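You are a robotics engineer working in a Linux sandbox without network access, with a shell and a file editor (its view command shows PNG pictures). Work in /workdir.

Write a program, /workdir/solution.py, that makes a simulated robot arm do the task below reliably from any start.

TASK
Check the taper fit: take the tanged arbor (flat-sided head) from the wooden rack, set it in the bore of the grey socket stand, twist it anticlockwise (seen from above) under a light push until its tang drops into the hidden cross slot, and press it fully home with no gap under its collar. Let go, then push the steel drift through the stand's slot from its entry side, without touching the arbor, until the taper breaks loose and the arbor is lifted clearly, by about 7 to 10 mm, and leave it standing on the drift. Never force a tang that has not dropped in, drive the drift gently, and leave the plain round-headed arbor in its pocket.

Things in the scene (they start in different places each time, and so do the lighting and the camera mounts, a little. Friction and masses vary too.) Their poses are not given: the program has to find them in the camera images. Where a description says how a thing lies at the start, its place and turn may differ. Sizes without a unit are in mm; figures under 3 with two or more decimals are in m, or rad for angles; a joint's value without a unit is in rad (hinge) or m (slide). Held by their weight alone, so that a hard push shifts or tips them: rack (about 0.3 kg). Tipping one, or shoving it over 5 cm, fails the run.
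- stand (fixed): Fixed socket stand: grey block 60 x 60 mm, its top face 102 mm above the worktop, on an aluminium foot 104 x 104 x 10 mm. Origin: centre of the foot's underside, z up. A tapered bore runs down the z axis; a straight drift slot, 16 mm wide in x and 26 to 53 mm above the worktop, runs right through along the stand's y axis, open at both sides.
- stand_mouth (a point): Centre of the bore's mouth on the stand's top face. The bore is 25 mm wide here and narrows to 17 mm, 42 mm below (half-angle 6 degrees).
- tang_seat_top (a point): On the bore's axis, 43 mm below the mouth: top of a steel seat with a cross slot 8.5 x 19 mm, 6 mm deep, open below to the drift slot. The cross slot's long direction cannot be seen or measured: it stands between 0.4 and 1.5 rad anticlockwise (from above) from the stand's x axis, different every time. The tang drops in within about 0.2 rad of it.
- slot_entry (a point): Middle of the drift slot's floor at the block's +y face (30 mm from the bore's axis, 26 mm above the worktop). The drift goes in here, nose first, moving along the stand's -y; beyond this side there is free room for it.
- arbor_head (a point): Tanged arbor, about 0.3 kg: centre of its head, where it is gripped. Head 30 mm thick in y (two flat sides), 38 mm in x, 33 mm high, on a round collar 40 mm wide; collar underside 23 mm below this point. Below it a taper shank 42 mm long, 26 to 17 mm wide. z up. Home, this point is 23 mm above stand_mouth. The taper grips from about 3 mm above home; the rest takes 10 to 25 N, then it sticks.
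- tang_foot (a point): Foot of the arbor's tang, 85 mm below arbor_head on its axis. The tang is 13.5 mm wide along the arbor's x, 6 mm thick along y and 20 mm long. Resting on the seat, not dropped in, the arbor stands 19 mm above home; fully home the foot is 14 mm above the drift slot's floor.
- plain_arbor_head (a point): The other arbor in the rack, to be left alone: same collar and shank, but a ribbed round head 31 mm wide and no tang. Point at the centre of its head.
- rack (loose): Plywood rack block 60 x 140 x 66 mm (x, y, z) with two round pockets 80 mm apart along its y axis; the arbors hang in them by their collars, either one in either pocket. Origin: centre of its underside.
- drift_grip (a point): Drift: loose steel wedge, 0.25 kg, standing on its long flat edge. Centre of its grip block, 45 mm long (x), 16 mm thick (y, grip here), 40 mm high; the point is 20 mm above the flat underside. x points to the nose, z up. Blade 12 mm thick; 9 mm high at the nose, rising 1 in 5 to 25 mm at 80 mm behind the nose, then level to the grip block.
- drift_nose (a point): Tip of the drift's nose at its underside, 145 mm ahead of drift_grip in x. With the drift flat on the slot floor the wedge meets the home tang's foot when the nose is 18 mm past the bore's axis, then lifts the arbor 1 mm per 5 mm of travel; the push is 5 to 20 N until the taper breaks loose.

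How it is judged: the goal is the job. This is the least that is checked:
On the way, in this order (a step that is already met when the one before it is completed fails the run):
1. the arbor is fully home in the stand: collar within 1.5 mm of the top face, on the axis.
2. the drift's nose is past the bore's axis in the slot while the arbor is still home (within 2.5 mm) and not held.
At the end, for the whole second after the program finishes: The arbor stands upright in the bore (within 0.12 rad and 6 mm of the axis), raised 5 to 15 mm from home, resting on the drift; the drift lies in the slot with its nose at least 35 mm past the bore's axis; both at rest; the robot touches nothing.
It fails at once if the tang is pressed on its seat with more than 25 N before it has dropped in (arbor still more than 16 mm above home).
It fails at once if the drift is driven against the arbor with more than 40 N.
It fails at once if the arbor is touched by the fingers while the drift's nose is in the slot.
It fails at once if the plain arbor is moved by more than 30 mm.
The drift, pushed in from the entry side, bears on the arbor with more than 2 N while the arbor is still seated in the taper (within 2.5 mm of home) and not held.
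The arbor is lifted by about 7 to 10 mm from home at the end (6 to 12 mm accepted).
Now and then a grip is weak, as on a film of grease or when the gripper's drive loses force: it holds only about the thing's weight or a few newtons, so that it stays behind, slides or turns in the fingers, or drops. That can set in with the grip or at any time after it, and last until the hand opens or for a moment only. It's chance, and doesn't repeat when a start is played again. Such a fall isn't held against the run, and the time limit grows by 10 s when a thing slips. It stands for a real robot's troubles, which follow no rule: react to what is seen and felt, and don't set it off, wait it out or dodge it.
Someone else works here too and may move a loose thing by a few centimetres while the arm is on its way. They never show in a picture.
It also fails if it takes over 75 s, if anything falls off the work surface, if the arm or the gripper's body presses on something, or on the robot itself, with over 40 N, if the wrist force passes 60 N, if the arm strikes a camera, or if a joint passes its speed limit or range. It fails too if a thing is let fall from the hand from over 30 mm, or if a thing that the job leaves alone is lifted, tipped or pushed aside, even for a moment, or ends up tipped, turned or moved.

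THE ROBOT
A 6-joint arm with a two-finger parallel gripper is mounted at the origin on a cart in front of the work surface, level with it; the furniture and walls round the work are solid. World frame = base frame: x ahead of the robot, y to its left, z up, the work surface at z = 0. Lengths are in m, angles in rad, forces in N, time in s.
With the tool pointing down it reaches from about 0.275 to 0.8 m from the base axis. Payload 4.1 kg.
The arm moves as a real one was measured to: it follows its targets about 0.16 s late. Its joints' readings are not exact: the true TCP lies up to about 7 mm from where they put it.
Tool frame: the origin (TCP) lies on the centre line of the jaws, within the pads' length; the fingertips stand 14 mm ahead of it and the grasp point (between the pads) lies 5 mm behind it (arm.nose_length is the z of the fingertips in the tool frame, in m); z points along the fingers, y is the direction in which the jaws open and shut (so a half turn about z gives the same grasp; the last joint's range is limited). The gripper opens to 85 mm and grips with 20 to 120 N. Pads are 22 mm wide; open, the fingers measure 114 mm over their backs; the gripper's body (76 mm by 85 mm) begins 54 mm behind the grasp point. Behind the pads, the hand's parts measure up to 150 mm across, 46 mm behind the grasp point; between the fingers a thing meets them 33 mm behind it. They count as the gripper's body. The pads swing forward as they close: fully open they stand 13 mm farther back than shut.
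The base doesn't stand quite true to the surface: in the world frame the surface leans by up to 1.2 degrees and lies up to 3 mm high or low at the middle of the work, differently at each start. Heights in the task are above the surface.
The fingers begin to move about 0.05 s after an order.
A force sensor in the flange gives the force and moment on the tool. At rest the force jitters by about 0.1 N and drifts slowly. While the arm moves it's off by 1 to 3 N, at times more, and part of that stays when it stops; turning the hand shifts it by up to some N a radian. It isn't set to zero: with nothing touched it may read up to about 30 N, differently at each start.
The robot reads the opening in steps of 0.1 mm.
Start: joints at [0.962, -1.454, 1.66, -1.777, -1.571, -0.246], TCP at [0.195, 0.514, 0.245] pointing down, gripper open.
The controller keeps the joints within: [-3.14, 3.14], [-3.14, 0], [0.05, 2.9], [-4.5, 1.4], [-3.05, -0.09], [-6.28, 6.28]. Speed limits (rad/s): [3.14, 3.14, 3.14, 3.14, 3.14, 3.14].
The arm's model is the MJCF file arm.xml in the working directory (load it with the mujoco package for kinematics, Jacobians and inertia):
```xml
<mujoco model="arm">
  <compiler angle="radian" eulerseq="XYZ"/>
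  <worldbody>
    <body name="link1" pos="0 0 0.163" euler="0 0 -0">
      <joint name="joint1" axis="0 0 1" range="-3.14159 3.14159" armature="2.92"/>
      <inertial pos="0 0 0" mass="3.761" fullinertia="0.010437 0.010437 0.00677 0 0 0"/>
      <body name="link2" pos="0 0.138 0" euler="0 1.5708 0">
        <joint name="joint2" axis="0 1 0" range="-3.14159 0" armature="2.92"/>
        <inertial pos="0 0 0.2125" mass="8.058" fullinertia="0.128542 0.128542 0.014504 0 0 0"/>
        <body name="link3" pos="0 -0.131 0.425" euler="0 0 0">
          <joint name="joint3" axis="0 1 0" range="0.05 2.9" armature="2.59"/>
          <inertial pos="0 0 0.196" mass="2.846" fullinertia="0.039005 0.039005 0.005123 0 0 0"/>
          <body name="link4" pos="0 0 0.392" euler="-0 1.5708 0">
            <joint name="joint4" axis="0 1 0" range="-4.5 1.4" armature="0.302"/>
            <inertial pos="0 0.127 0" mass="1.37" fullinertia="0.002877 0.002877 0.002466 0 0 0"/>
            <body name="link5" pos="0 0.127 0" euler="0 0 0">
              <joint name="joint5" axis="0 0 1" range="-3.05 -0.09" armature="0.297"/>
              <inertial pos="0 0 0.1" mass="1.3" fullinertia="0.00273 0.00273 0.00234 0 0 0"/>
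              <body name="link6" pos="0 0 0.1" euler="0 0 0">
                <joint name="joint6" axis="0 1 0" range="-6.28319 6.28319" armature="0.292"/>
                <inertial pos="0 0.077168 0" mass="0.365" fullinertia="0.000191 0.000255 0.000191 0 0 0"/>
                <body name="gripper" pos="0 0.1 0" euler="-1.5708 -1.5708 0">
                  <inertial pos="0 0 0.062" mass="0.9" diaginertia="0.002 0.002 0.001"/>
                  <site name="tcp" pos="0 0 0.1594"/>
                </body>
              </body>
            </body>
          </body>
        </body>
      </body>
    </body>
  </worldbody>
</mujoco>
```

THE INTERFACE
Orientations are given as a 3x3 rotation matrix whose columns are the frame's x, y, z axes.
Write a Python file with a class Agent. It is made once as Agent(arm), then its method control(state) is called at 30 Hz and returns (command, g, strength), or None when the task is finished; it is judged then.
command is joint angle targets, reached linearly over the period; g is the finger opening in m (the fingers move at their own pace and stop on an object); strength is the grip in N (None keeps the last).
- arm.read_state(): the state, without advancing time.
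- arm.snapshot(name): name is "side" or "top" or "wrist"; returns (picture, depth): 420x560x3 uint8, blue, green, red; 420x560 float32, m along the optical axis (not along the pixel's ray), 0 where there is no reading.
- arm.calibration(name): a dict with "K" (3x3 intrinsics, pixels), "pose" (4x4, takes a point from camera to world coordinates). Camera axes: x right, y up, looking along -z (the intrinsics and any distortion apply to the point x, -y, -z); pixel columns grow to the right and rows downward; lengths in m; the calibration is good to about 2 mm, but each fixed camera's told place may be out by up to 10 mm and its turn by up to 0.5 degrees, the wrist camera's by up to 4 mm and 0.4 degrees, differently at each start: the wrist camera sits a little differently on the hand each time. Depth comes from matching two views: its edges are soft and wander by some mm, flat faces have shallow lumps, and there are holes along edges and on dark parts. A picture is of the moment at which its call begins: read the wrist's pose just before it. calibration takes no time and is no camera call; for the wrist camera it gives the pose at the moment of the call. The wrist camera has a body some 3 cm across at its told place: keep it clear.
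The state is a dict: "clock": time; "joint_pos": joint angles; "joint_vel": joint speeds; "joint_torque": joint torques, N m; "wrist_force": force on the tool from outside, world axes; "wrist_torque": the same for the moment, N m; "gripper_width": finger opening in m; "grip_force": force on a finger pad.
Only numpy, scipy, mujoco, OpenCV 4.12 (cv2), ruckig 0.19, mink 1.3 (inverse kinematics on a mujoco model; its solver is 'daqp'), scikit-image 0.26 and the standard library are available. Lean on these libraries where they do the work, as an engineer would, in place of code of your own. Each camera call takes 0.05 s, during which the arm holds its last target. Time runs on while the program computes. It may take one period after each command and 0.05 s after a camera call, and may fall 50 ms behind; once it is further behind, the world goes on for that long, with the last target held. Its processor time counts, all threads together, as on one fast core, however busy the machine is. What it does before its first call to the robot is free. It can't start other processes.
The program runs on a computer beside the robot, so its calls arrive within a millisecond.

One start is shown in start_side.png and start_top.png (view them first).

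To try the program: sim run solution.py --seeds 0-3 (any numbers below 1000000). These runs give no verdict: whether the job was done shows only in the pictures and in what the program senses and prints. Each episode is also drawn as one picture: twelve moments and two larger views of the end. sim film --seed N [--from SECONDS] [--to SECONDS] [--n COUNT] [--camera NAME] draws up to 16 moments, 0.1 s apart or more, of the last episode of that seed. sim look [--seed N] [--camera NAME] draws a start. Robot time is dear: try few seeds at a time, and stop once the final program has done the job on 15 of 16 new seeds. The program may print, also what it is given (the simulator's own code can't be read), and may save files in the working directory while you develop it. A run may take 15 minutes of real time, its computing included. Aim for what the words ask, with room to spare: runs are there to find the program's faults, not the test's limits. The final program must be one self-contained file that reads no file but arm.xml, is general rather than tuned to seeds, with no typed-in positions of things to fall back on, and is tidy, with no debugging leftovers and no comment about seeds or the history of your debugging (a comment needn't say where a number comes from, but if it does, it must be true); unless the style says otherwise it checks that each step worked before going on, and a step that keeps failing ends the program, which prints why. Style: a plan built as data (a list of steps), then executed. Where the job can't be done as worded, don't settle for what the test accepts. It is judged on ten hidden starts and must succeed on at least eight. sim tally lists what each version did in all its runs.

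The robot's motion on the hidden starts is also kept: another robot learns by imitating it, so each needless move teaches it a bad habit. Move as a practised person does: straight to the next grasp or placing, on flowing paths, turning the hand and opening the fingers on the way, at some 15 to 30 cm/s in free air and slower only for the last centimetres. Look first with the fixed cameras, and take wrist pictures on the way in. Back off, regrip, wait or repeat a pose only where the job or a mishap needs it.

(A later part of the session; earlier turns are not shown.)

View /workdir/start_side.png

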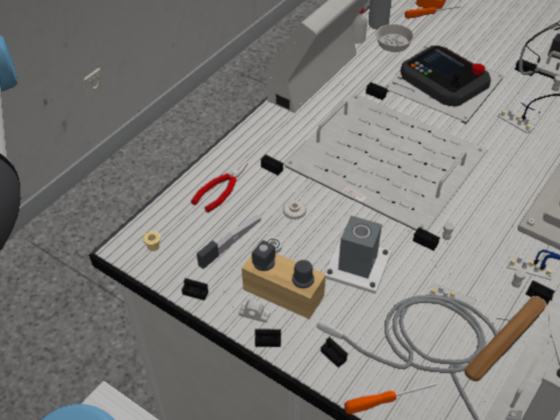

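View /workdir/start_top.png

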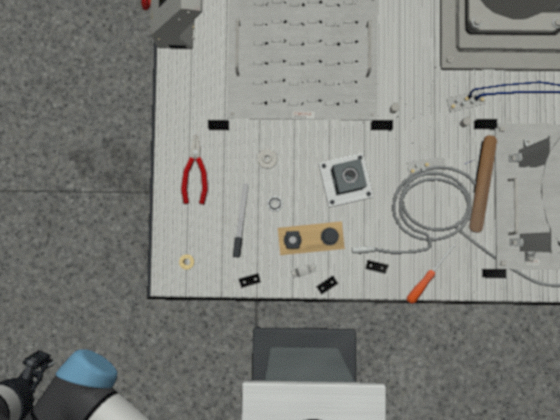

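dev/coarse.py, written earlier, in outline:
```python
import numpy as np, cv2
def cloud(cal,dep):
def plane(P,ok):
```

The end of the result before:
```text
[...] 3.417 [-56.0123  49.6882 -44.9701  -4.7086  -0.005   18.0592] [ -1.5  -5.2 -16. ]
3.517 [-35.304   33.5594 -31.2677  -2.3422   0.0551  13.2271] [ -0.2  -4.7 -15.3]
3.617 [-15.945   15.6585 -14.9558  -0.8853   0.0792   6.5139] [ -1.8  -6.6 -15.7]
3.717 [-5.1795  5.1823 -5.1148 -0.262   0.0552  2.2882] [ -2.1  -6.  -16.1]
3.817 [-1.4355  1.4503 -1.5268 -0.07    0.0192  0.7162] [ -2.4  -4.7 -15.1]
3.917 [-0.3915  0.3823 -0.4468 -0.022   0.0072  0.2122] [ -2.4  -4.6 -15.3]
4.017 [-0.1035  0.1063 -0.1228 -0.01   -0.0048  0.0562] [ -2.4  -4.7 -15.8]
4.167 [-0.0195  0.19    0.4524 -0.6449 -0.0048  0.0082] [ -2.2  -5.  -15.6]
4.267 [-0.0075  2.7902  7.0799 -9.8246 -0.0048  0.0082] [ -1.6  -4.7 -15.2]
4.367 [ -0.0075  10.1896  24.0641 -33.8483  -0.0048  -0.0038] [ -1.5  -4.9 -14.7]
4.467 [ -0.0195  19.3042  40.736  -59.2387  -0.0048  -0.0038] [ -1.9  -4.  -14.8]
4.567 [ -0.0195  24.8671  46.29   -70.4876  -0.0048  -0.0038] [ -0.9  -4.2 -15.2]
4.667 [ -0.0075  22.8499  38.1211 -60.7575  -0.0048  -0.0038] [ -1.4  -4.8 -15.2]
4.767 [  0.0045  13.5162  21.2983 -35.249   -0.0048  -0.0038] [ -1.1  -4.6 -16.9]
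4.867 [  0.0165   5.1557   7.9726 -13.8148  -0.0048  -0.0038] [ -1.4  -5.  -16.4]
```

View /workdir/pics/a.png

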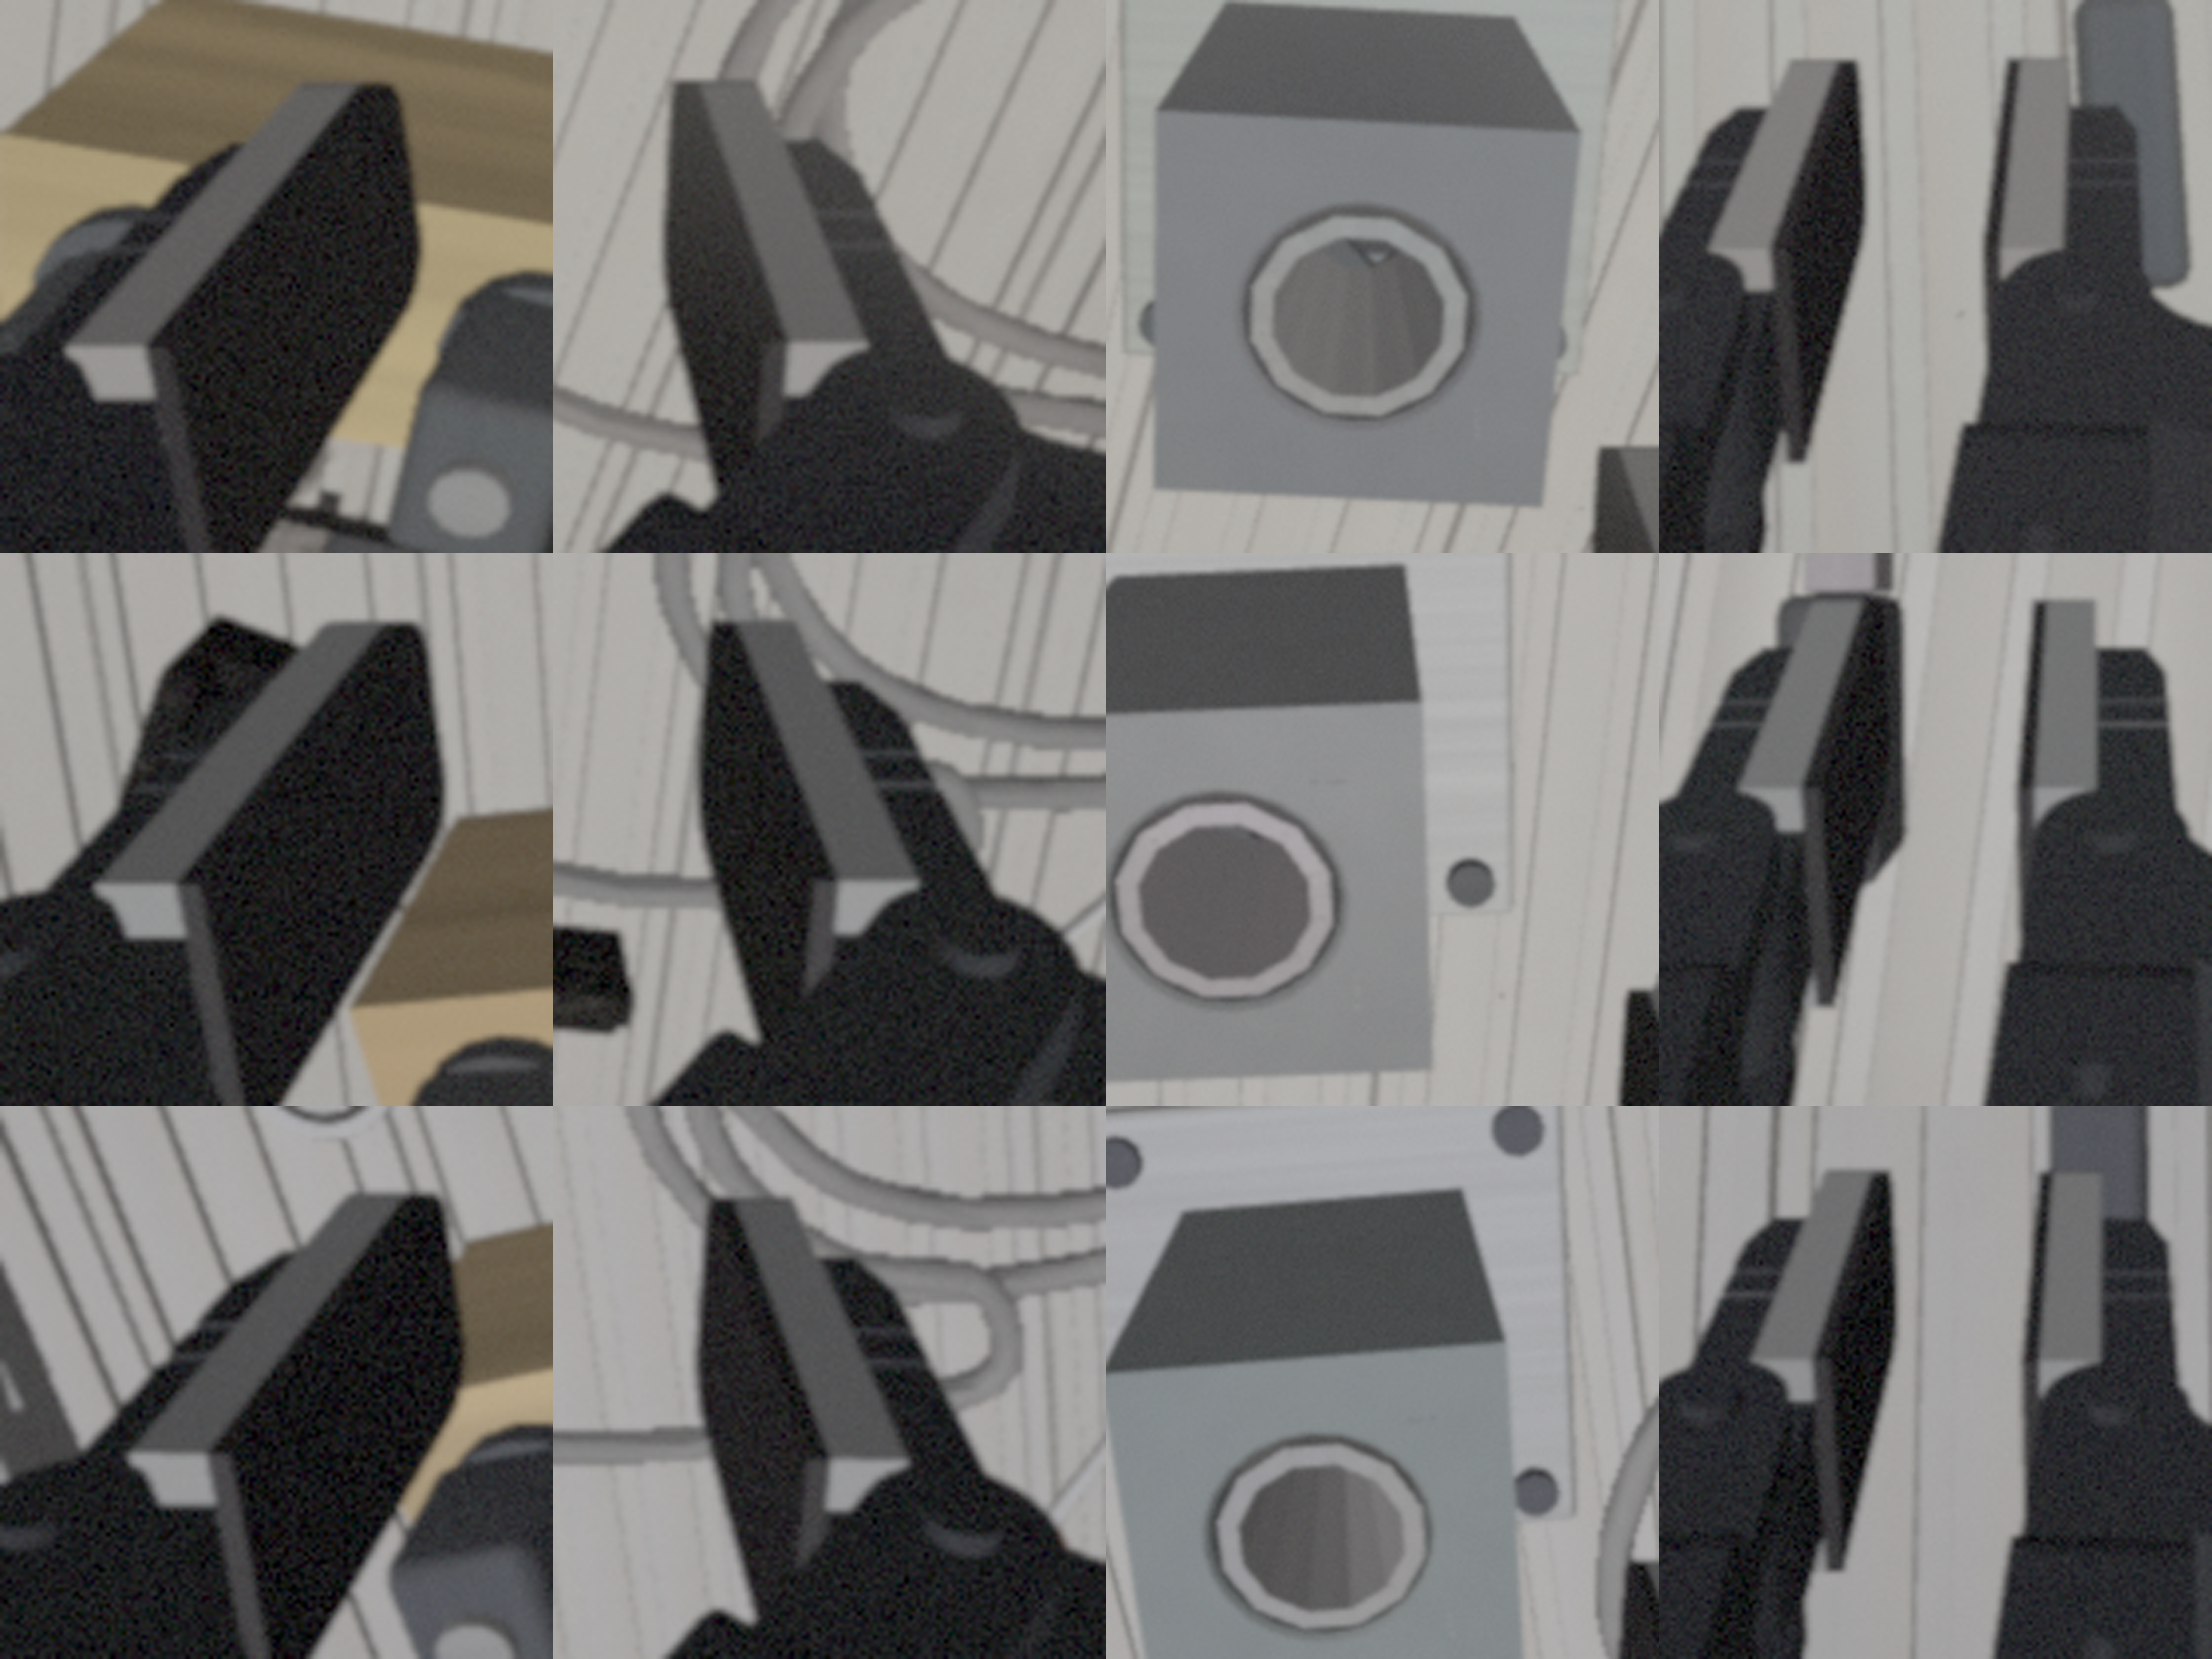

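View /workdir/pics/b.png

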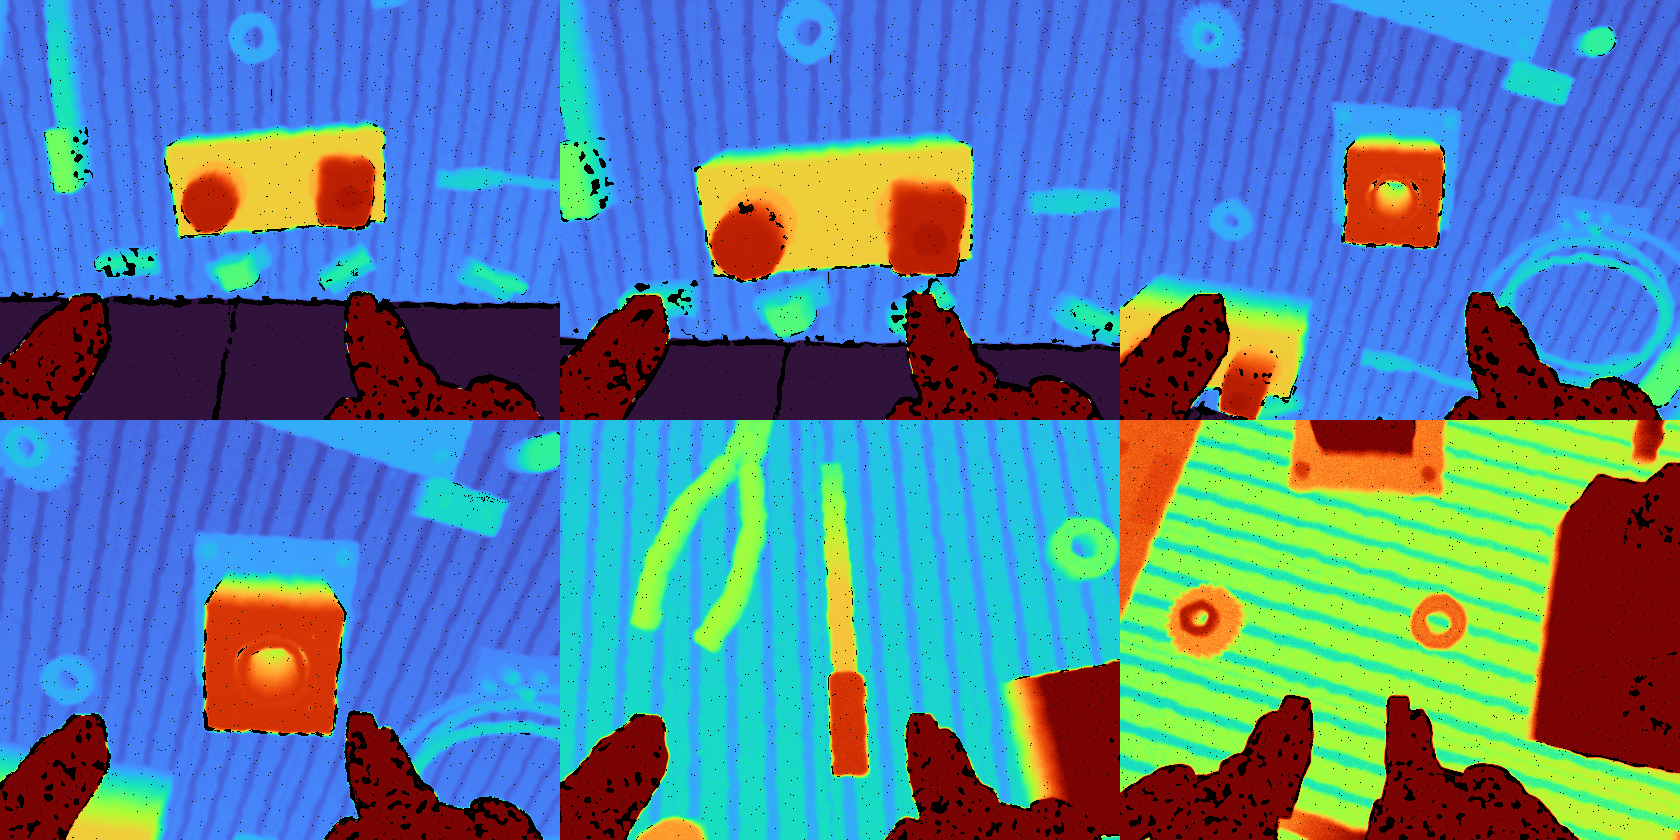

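```bash
cd /workdir; cat > dev/edge.py <<'E'
import numpy as np, cv2, mujoco
from scipy.spatial.transform import Rotation as Rot
M=mujoco.MjModel.from_xml_path('/workdir/arm.xml');D=mujoco.MjData(M)
def fk(q):
    D.qpos[:]=q;mujoco.mj_kinematics(M,D);T=np.eye(4);T[:3,:3]=D.site_xmat[0].reshape(3,3);T[:3,3]=D.site_xpos[0];return T
def pose(p=(0,0,0),r=(0,0,0)):
    T=np.eye(4);T[:3,:3]=cv2.Rodrigues(np.array(r,float))[0];T[:3,3]=p;return T
def ap(T,P): return P@T[:3,:3].T+T[:3,3]
def proj(K,Pc): return np.stack([K[0,2]+K[0,0]*Pc[...,0]/-Pc[...,2],K[1,2]+K[1,1]*Pc[...,1]/Pc[...,2]],-1)
def seg(a,b,n,side,pol=0,trim=.1):
    a,b=np.array(a,float),np.array(b,float);t=np.linspace(trim,1-trim,n)[:,None]
    d=(b-a)/np.linalg.norm(b-a)
    return np.c_[(a+t*(b-a))*1e-3,np.tile(d,(n,1)),np.tile(side,(n,1)),np.full(n,pol)]
def fit(im,K,Tco,E,sig,reach=(6,3,2),extra=None,draw=None):
    T=Tco.copy();x=np.zeros(6);im=im.astype(np.float32)
    for R in reach:
        T=Tco@pose(x[:3],x[3:])
        u=proj(K,ap(T,E[:,:3]));t=proj(K,ap(T,E[:,:3]+1e-3*E[:,3:6]))-u;t/=np.linalg.norm(t,axis=1)[:,None]
        n=np.c_[-t[:,1],t[:,0]];s=proj(K,ap(T,E[:,:3]+1e-3*E[:,6:9]))-u;n*=np.sign((n*s).sum(1))[:,None]
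        o=np.arange(-R-1,R+1.1,.5);pr=0
        for a in (-1,0,1):
            p=(u[:,None]+o[None,:,None]*n[:,None]+a*t[:,None]).astype(np.float32)
            pr=pr+cv2.remap(im,p[...,0],p[...,1],cv2.INTER_CUBIC)/3
        g=pr[:,2:]-pr[:,:-2];o=o[1:-1]
        g=np.where(E[:,9:10]==0,np.sqrt((g**2).mean(2)),g.mean(2)*E[:,9:10])
        k=np.argmax(g[:,1:-1],1)+1;i=np.arange(len(k));a,b,c=g[i,k-1],g[i,k],g[i,k+1]
        ok=(b>3)&(b>=a)&(b>=c)&(u[:,0]>4)&(u[:,0]<555)&(u[:,1]>4)&(u[:,1]<415)
        d=o[k]+.25*(a-c)/np.minimum(a-2*b+c,-1e-6);tgt=u+d[:,None]*n
        for it in range(4):
            f=lambda x:((proj(K,ap(Tco@pose(x[:3],x[3:]),E[:,:3]))-tgt)*n).sum(1)
            r=f(x);J=np.stack([(f(x+1e-5*e)-r)/1e-5 for e in np.eye(6)],1)
            w=ok/(1+(r/max(R/2/(1+it),.4))**2)**2
            x-=np.linalg.solve(J.T@(w[:,None]*J)+np.diag(1/np.square(sig)),J.T@(w*r)+x/np.square(sig))
    if draw is not None:
        for p,q,k in zip(proj(K,ap(Tco@pose(x[:3],x[3:]),E[:,:3])),tgt,ok):
            cv2.circle(draw,tuple(((p+.5)*3).astype(int)),1,(0,0,255),-1)
            if k:cv2.circle(draw,tuple(((q+.5)*3).astype(int)),1,(0,255,0),-1)
    return x,f(x),ok
E
cat > dev/v3.py <<'E'
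import pickle,sys,glob
sys.path.insert(0,'dev');from coarse import *;from edge import *
np.set_printoptions(precision=2,suppress=True,linewidth=200)
def pads(w,tip,a=1.3,b=7.5):
    E=[]
    for s in(-1,1):
        y0,y1=s*(w/2+a),s*(w/2+b)
        E+=[seg((11,y0,tip),(11,y0,tip-37.5),12,(0,s,0),1),seg((11,y1,tip-15),(11,y1,tip-37.5),8,(0,-s,0),1),seg((11,y0,tip-37.5),(11,y1,tip-37.5),6,(0,0,-1),1,.25),seg((11,s*w/2,tip),(11,y1,tip),6,(0,0,-1),0,.2)]
    return np.vstack(E)
out=[]
for f in sorted(glob.glob('data/p1_*')):
    sh,log,o=pickle.load(open(f,'rb'))
    for s in sh[2:]:
        w=s['st']['gripper_width']*1e3
        if w<80: continue
        Tct=np.linalg.inv(s['cal']['pose'])@fk(s['st']['joint_pos'])
        dr=cv2.resize(s['im'],None,fx=3,fy=3)
        x,r,ok=fit(s['im'],s['cal']['K'],Tct,pads(w,1),[.005]*3+[1e-5]*3,(14,8,4,2),draw=dr)
        print(s['tag'],x[:3]*1e3,ok.mean(),[round(np.median(r[a:b]),2) for a,b in zip([0,12,20,26,32,44,52,58],[12,20,26,32,44,52,58,64])])
        if s['tag']=='stand_hi':out.append(dr[820:])
cv2.imwrite('pics/a.png',np.vstack(out))
E
python dev/v3.py
```

View /workdir/pics/a.png

```text
start [-2.32 -2.06  0.79] 0.625 [np.float64(-2.52), np.float64(-0.0), np.float64(-0.63), np.float64(0.99), np.float64(0.0), np.float64(-2926365.36), np.float64(0.08), np.float64(2.3)]
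rack_hi_mv [-1.55 -2.34 -0.27] 0.703125 [np.float64(0.02), np.float64(-3.91), np.float64(-0.09), np.float64(-0.68), np.float64(-0.01), np.float64(-2538825.73), np.float64(0.57), np.float64(1.83)]
rack_hi_mv [-1.54 -2.34 -0.23] 0.671875 [np.float64(0.0), np.float64(-3.26), np.float64(-0.25), np.float64(0.84), np.float64(-0.01), np.float64(-2326028.36), np.float64(0.46), np.float64(-0.84)]
rack_hi_mv [-1.54 -2.34 -0.11] 0.703125 [np.float64(0.0), np.float64(-2.92), np.float64(-0.55), np.float64(-0.32), np.float64(0.01), np.float64(-2135526.91), np.float64(0.1), np.float64(0.36)]
rack_hi [-1.53 -2.35 -0.25] 0.5625 [np.float64(-0.01), np.float64(-2.87), np.float64(-0.25), np.float64(-2.62), np.float64(0.02), np.float64(-2300607.93), np.float64(0.48), np.float64(-1.46)]
rack_lo [-1.55 -2.33 -0.22] 0.640625 [np.float64(-0.0), np.float64(-2.6), np.float64(-0.24), np.float64(-1.06), np.float64(-0.0), np.float64(-1630571.72), np.float64(0.42), np.float64(0.61)]
stand_hi_mv [-1.54 -2.34 -0.22] 0.578125 [np.float64(-0.0), np.float64(-3.76), np.float64(-0.3), np.float64(-3050281.7), np.float64(0.02), np.float64(-1683166.18), np.float64(0.42), np.float64(-0.01)]
stand_hi [-1.52 -2.34 -0.24] 0.625 [np.float64(0.02), np.float64(-3.15), np.float64(-0.28), np.float64(1.47), np.float64(-0.01), np.float64(-143.95), np.float64(0.37), np.float64(-0.12)]
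stand_lo [-2.3  -2.03  0.79] 0.578125 [np.float64(-2.56), np.float64(-0.01), np.float64(-0.41), np.float64(0.48), np.float64(0.04), np.float64(-1426204.86), np.float64(0.25), np.float64(-0.22)]
stand_turn [ 1.33  1.36 -3.98] 0.359375 [np.float64(-16.75), np.float64(0.02), np.float64(-0.01), np.float64(-1.56), np.float64(2.69), np.float64(0.88), np.float64(-0.52), np.float64(-2.83)]
drift_hi [ 2.29  0.98 -5.22] 0.421875 [np.float64(-0.01), np.float64(-2644941.67), np.float64(-0.01), np.float64(-1.1), np.float64(2.18), np.float64(-1.3), np.float64(-0.02), np.float64(-0.21)]
drift_lo [-1.55 -2.34 -0.15] 0.59375 [np.float64(0.01), np.float64(-2.75), np.float64(-0.44), np.float64(0.53), np.float64(0.02), np.float64(-2585843.76), np.float64(0.19), np.float64(0.5)]
start [ 0.36  0.46 -1.26] 0.6875 [np.float64(0.01), np.float64(-3.49), np.float64(-0.53), np.float64(-0.26), np.float64(0.05), np.float64(-2331146.24), np.float64(0.17), np.float64(0.42)]
rack_hi_mv [-0.41 -0.19 -0.16] 0.671875 [np.float64(-0.01), np.float64(-2.95), np.float64(-0.26), np.float64(0.28), np.float64(-2764696.77), np.float64(0.01), np.float64(0.22), np.float64(0.93)]
rack_hi_mv [-0.4  -0.17 -0.14] 0.59375 [np.float64(-0.0), np.float64(-2.9), np.float64(-0.32), np.float64(1.14), np.float64(-1485227.18), np.float64(0.01), np.float64(0.15), np.float64(0.5)]
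rack_hi_mv [ 0.36  0.45 -1.16] 0.703125 [np.float64(-0.0), np.float64(-3.4), np.float64(-0.27), np.float64(-0.4), np.float64(0.02), np.float64(-8.39), np.float64(0.22), np.float64(-1.74)]
rack_hi [ 0.36  0.45 -1.16] 0.671875 [np.float64(0.03), np.float64(-5.41), np.float64(-0.26), np.float64(1.06), np.float64(0.01), np.float64(-2060947.08), np.float64(0.22), np.float64(0.18)]
rack_lo [ 0.38  0.46 -1.17] 0.625 [np.float64(0.01), np.float64(-8.16), np.float64(-0.31), np.float64(0.07), np.float64(-0.0), np.float64(-1899095.43), np.float64(0.17), np.float64(0.02)]
stand_hi_mv [-0.41 -0.18 -0.17] 0.59375 [np.float64(-0.0), np.float64(-2.49), np.float64(-0.21), np.float64(-1.47), np.float64(-53.0), np.float64(0.01), np.float64(0.23), np.float64(-1.89)]
stand_hi [-0.39  0.8  -0.21] 0.578125 [np.float64(-2.58), np.float64(0.02), np.float64(-0.19), np.float64(-0.15), np.float64(-0.01), np.float64(-522724.02), np.float64(0.3), np.float64(-1.05)]
stand_lo [-0.39  0.77 -0.22] 0.5625 [np.float64(-2.5), np.float64(0.03), np.float64(-0.21), np.float64(-0.7), np.float64(-0.01), np.float64(-842721.4), np.float64(0.3), np.float64(1.08)]
stand_turn [-1.07  0.16  0.67] 0.5 [np.float64(-2.43), np.float64(-0.01), np.float64(-0.24), np.float64(1.23), np.float64(-6.31), np.float64(0.0), np.float64(0.25), np.float64(-0.59)]
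drift_hi [-1.06  0.15  0.64] 0.609375 [np.float64(-2.22), np.float64(-0.02), np.float64(-0.22), np.float64(-0.95), np.float64(-3.52), np.float64(0.03), np.float64(0.27), np.float64(-1.25)]
drift_lo [-0.42  0.76 -0.24] 0.5625 [np.float64(-2.54), np.float64(0.06), np.float64(-0.15), np.float64(0.5), np.float64(-0.01), np.float64(-1110917.96), np.float64(0.39), np.float64(0.65)]
start [-2.91  0.69  0.43] 0.6875 [np.float64(0.01), np.float64(-2.67), np.float64(1.82), np.float64(-2.1), np.float64(-0.02), np.float64(-3408789.24), np.float64(0.0), np.float64(0.09)]
rack_hi_mv [-2.87  0.7   0.51] 0.6875 [np.float64(0.02), np.float64(-2.77), np.float64(1.99), np.float64(1.18), np.float64(0.03), np.float64(-3130815.75), np.float64(-0.13), np.float64(0.22)]
rack_hi_mv [-2.88  0.69  0.49] 0.640625 [np.float64(-0.0), np.float64(-2.81), np.float64(2.09), np.float64(-0.42), np.float64(-0.04), np.float64(-1793347.93), np.float64(-0.0), np.float64(-1540002.46)]
rack_hi_mv [-2.87  0.7   0.46] 0.65625 [np.float64(-0.02), np.float64(-2.81), np.float64(2.15), np.float64(-0.21), np.float64(-0.01), np.float64(-1879169.91), np.float64(-0.0), np.float64(-0.22)]
rack_hi [ 1.05 -0.87 -4.44] 0.4375 [np.float64(1.72), np.float64(-0.17), np.float64(2563149.57), np.float64(-1.3), np.float64(0.01), np.float64(0.07), np.float64(-0.02), np.float64(1.4)]
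rack_lo [ 1.   -0.86 -4.37] 0.453125 [np.float64(2.07), np.float64(0.86), np.float64(1.41), np.float64(-0.02), np.float64(-0.05), np.float64(-0.99), np.float64(-0.01), np.float64(-0.86)]
stand_hi_mv [-0.01 -1.75 -3.08] 0.4375 [np.float64(1.83), np.float64(-1.18), np.float64(1.28), np.float64(1.26), np.float64(0.29), np.float64(0.02), np.float64(-0.02), np.float64(0.1)]
stand_hi [ 1.03 -0.83 -4.42] 0.484375 [np.float64(1.6), np.float64(1.43), np.float64(-0.64), np.float64(0.07), np.float64(-0.06), np.float64(-0.22), np.float64(-0.01), np.float64(0.87)]
stand_lo [ 1.03 -0.85 -4.41] 0.484375 [np.float64(1.71), np.float64(-0.23), np.float64(0.53), np.float64(0.88), np.float64(0.03), np.float64(0.98), np.float64(-0.04), np.float64(0.74)]
stand_turn [ 1.07 -0.86 -4.5 ] 0.4375 [np.float64(2.15), np.float64(0.51), np.float64(-1.36), np.float64(1.04), np.float64(-0.02), np.float64(0.2), np.float64(0.01), np.float64(0.02)]
drift_hi [-2.86  0.69  0.46] 0.5625 [np.float64(0.01), np.float64(-3.1), np.float64(2.04), np.float64(-2.08), np.float64(-0.04), np.float64(-2639577.02), np.float64(-0.05), np.float64(0.51)]
drift_lo [ 1.05 -0.86 -4.47] 0.390625 [np.float64(2.18), np.float64(1.14), np.float64(0.87), np.float64(0.03), np.float64(0.01), np.float64(0.14), np.float64(-0.02), np.float64(-1.02)]
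```

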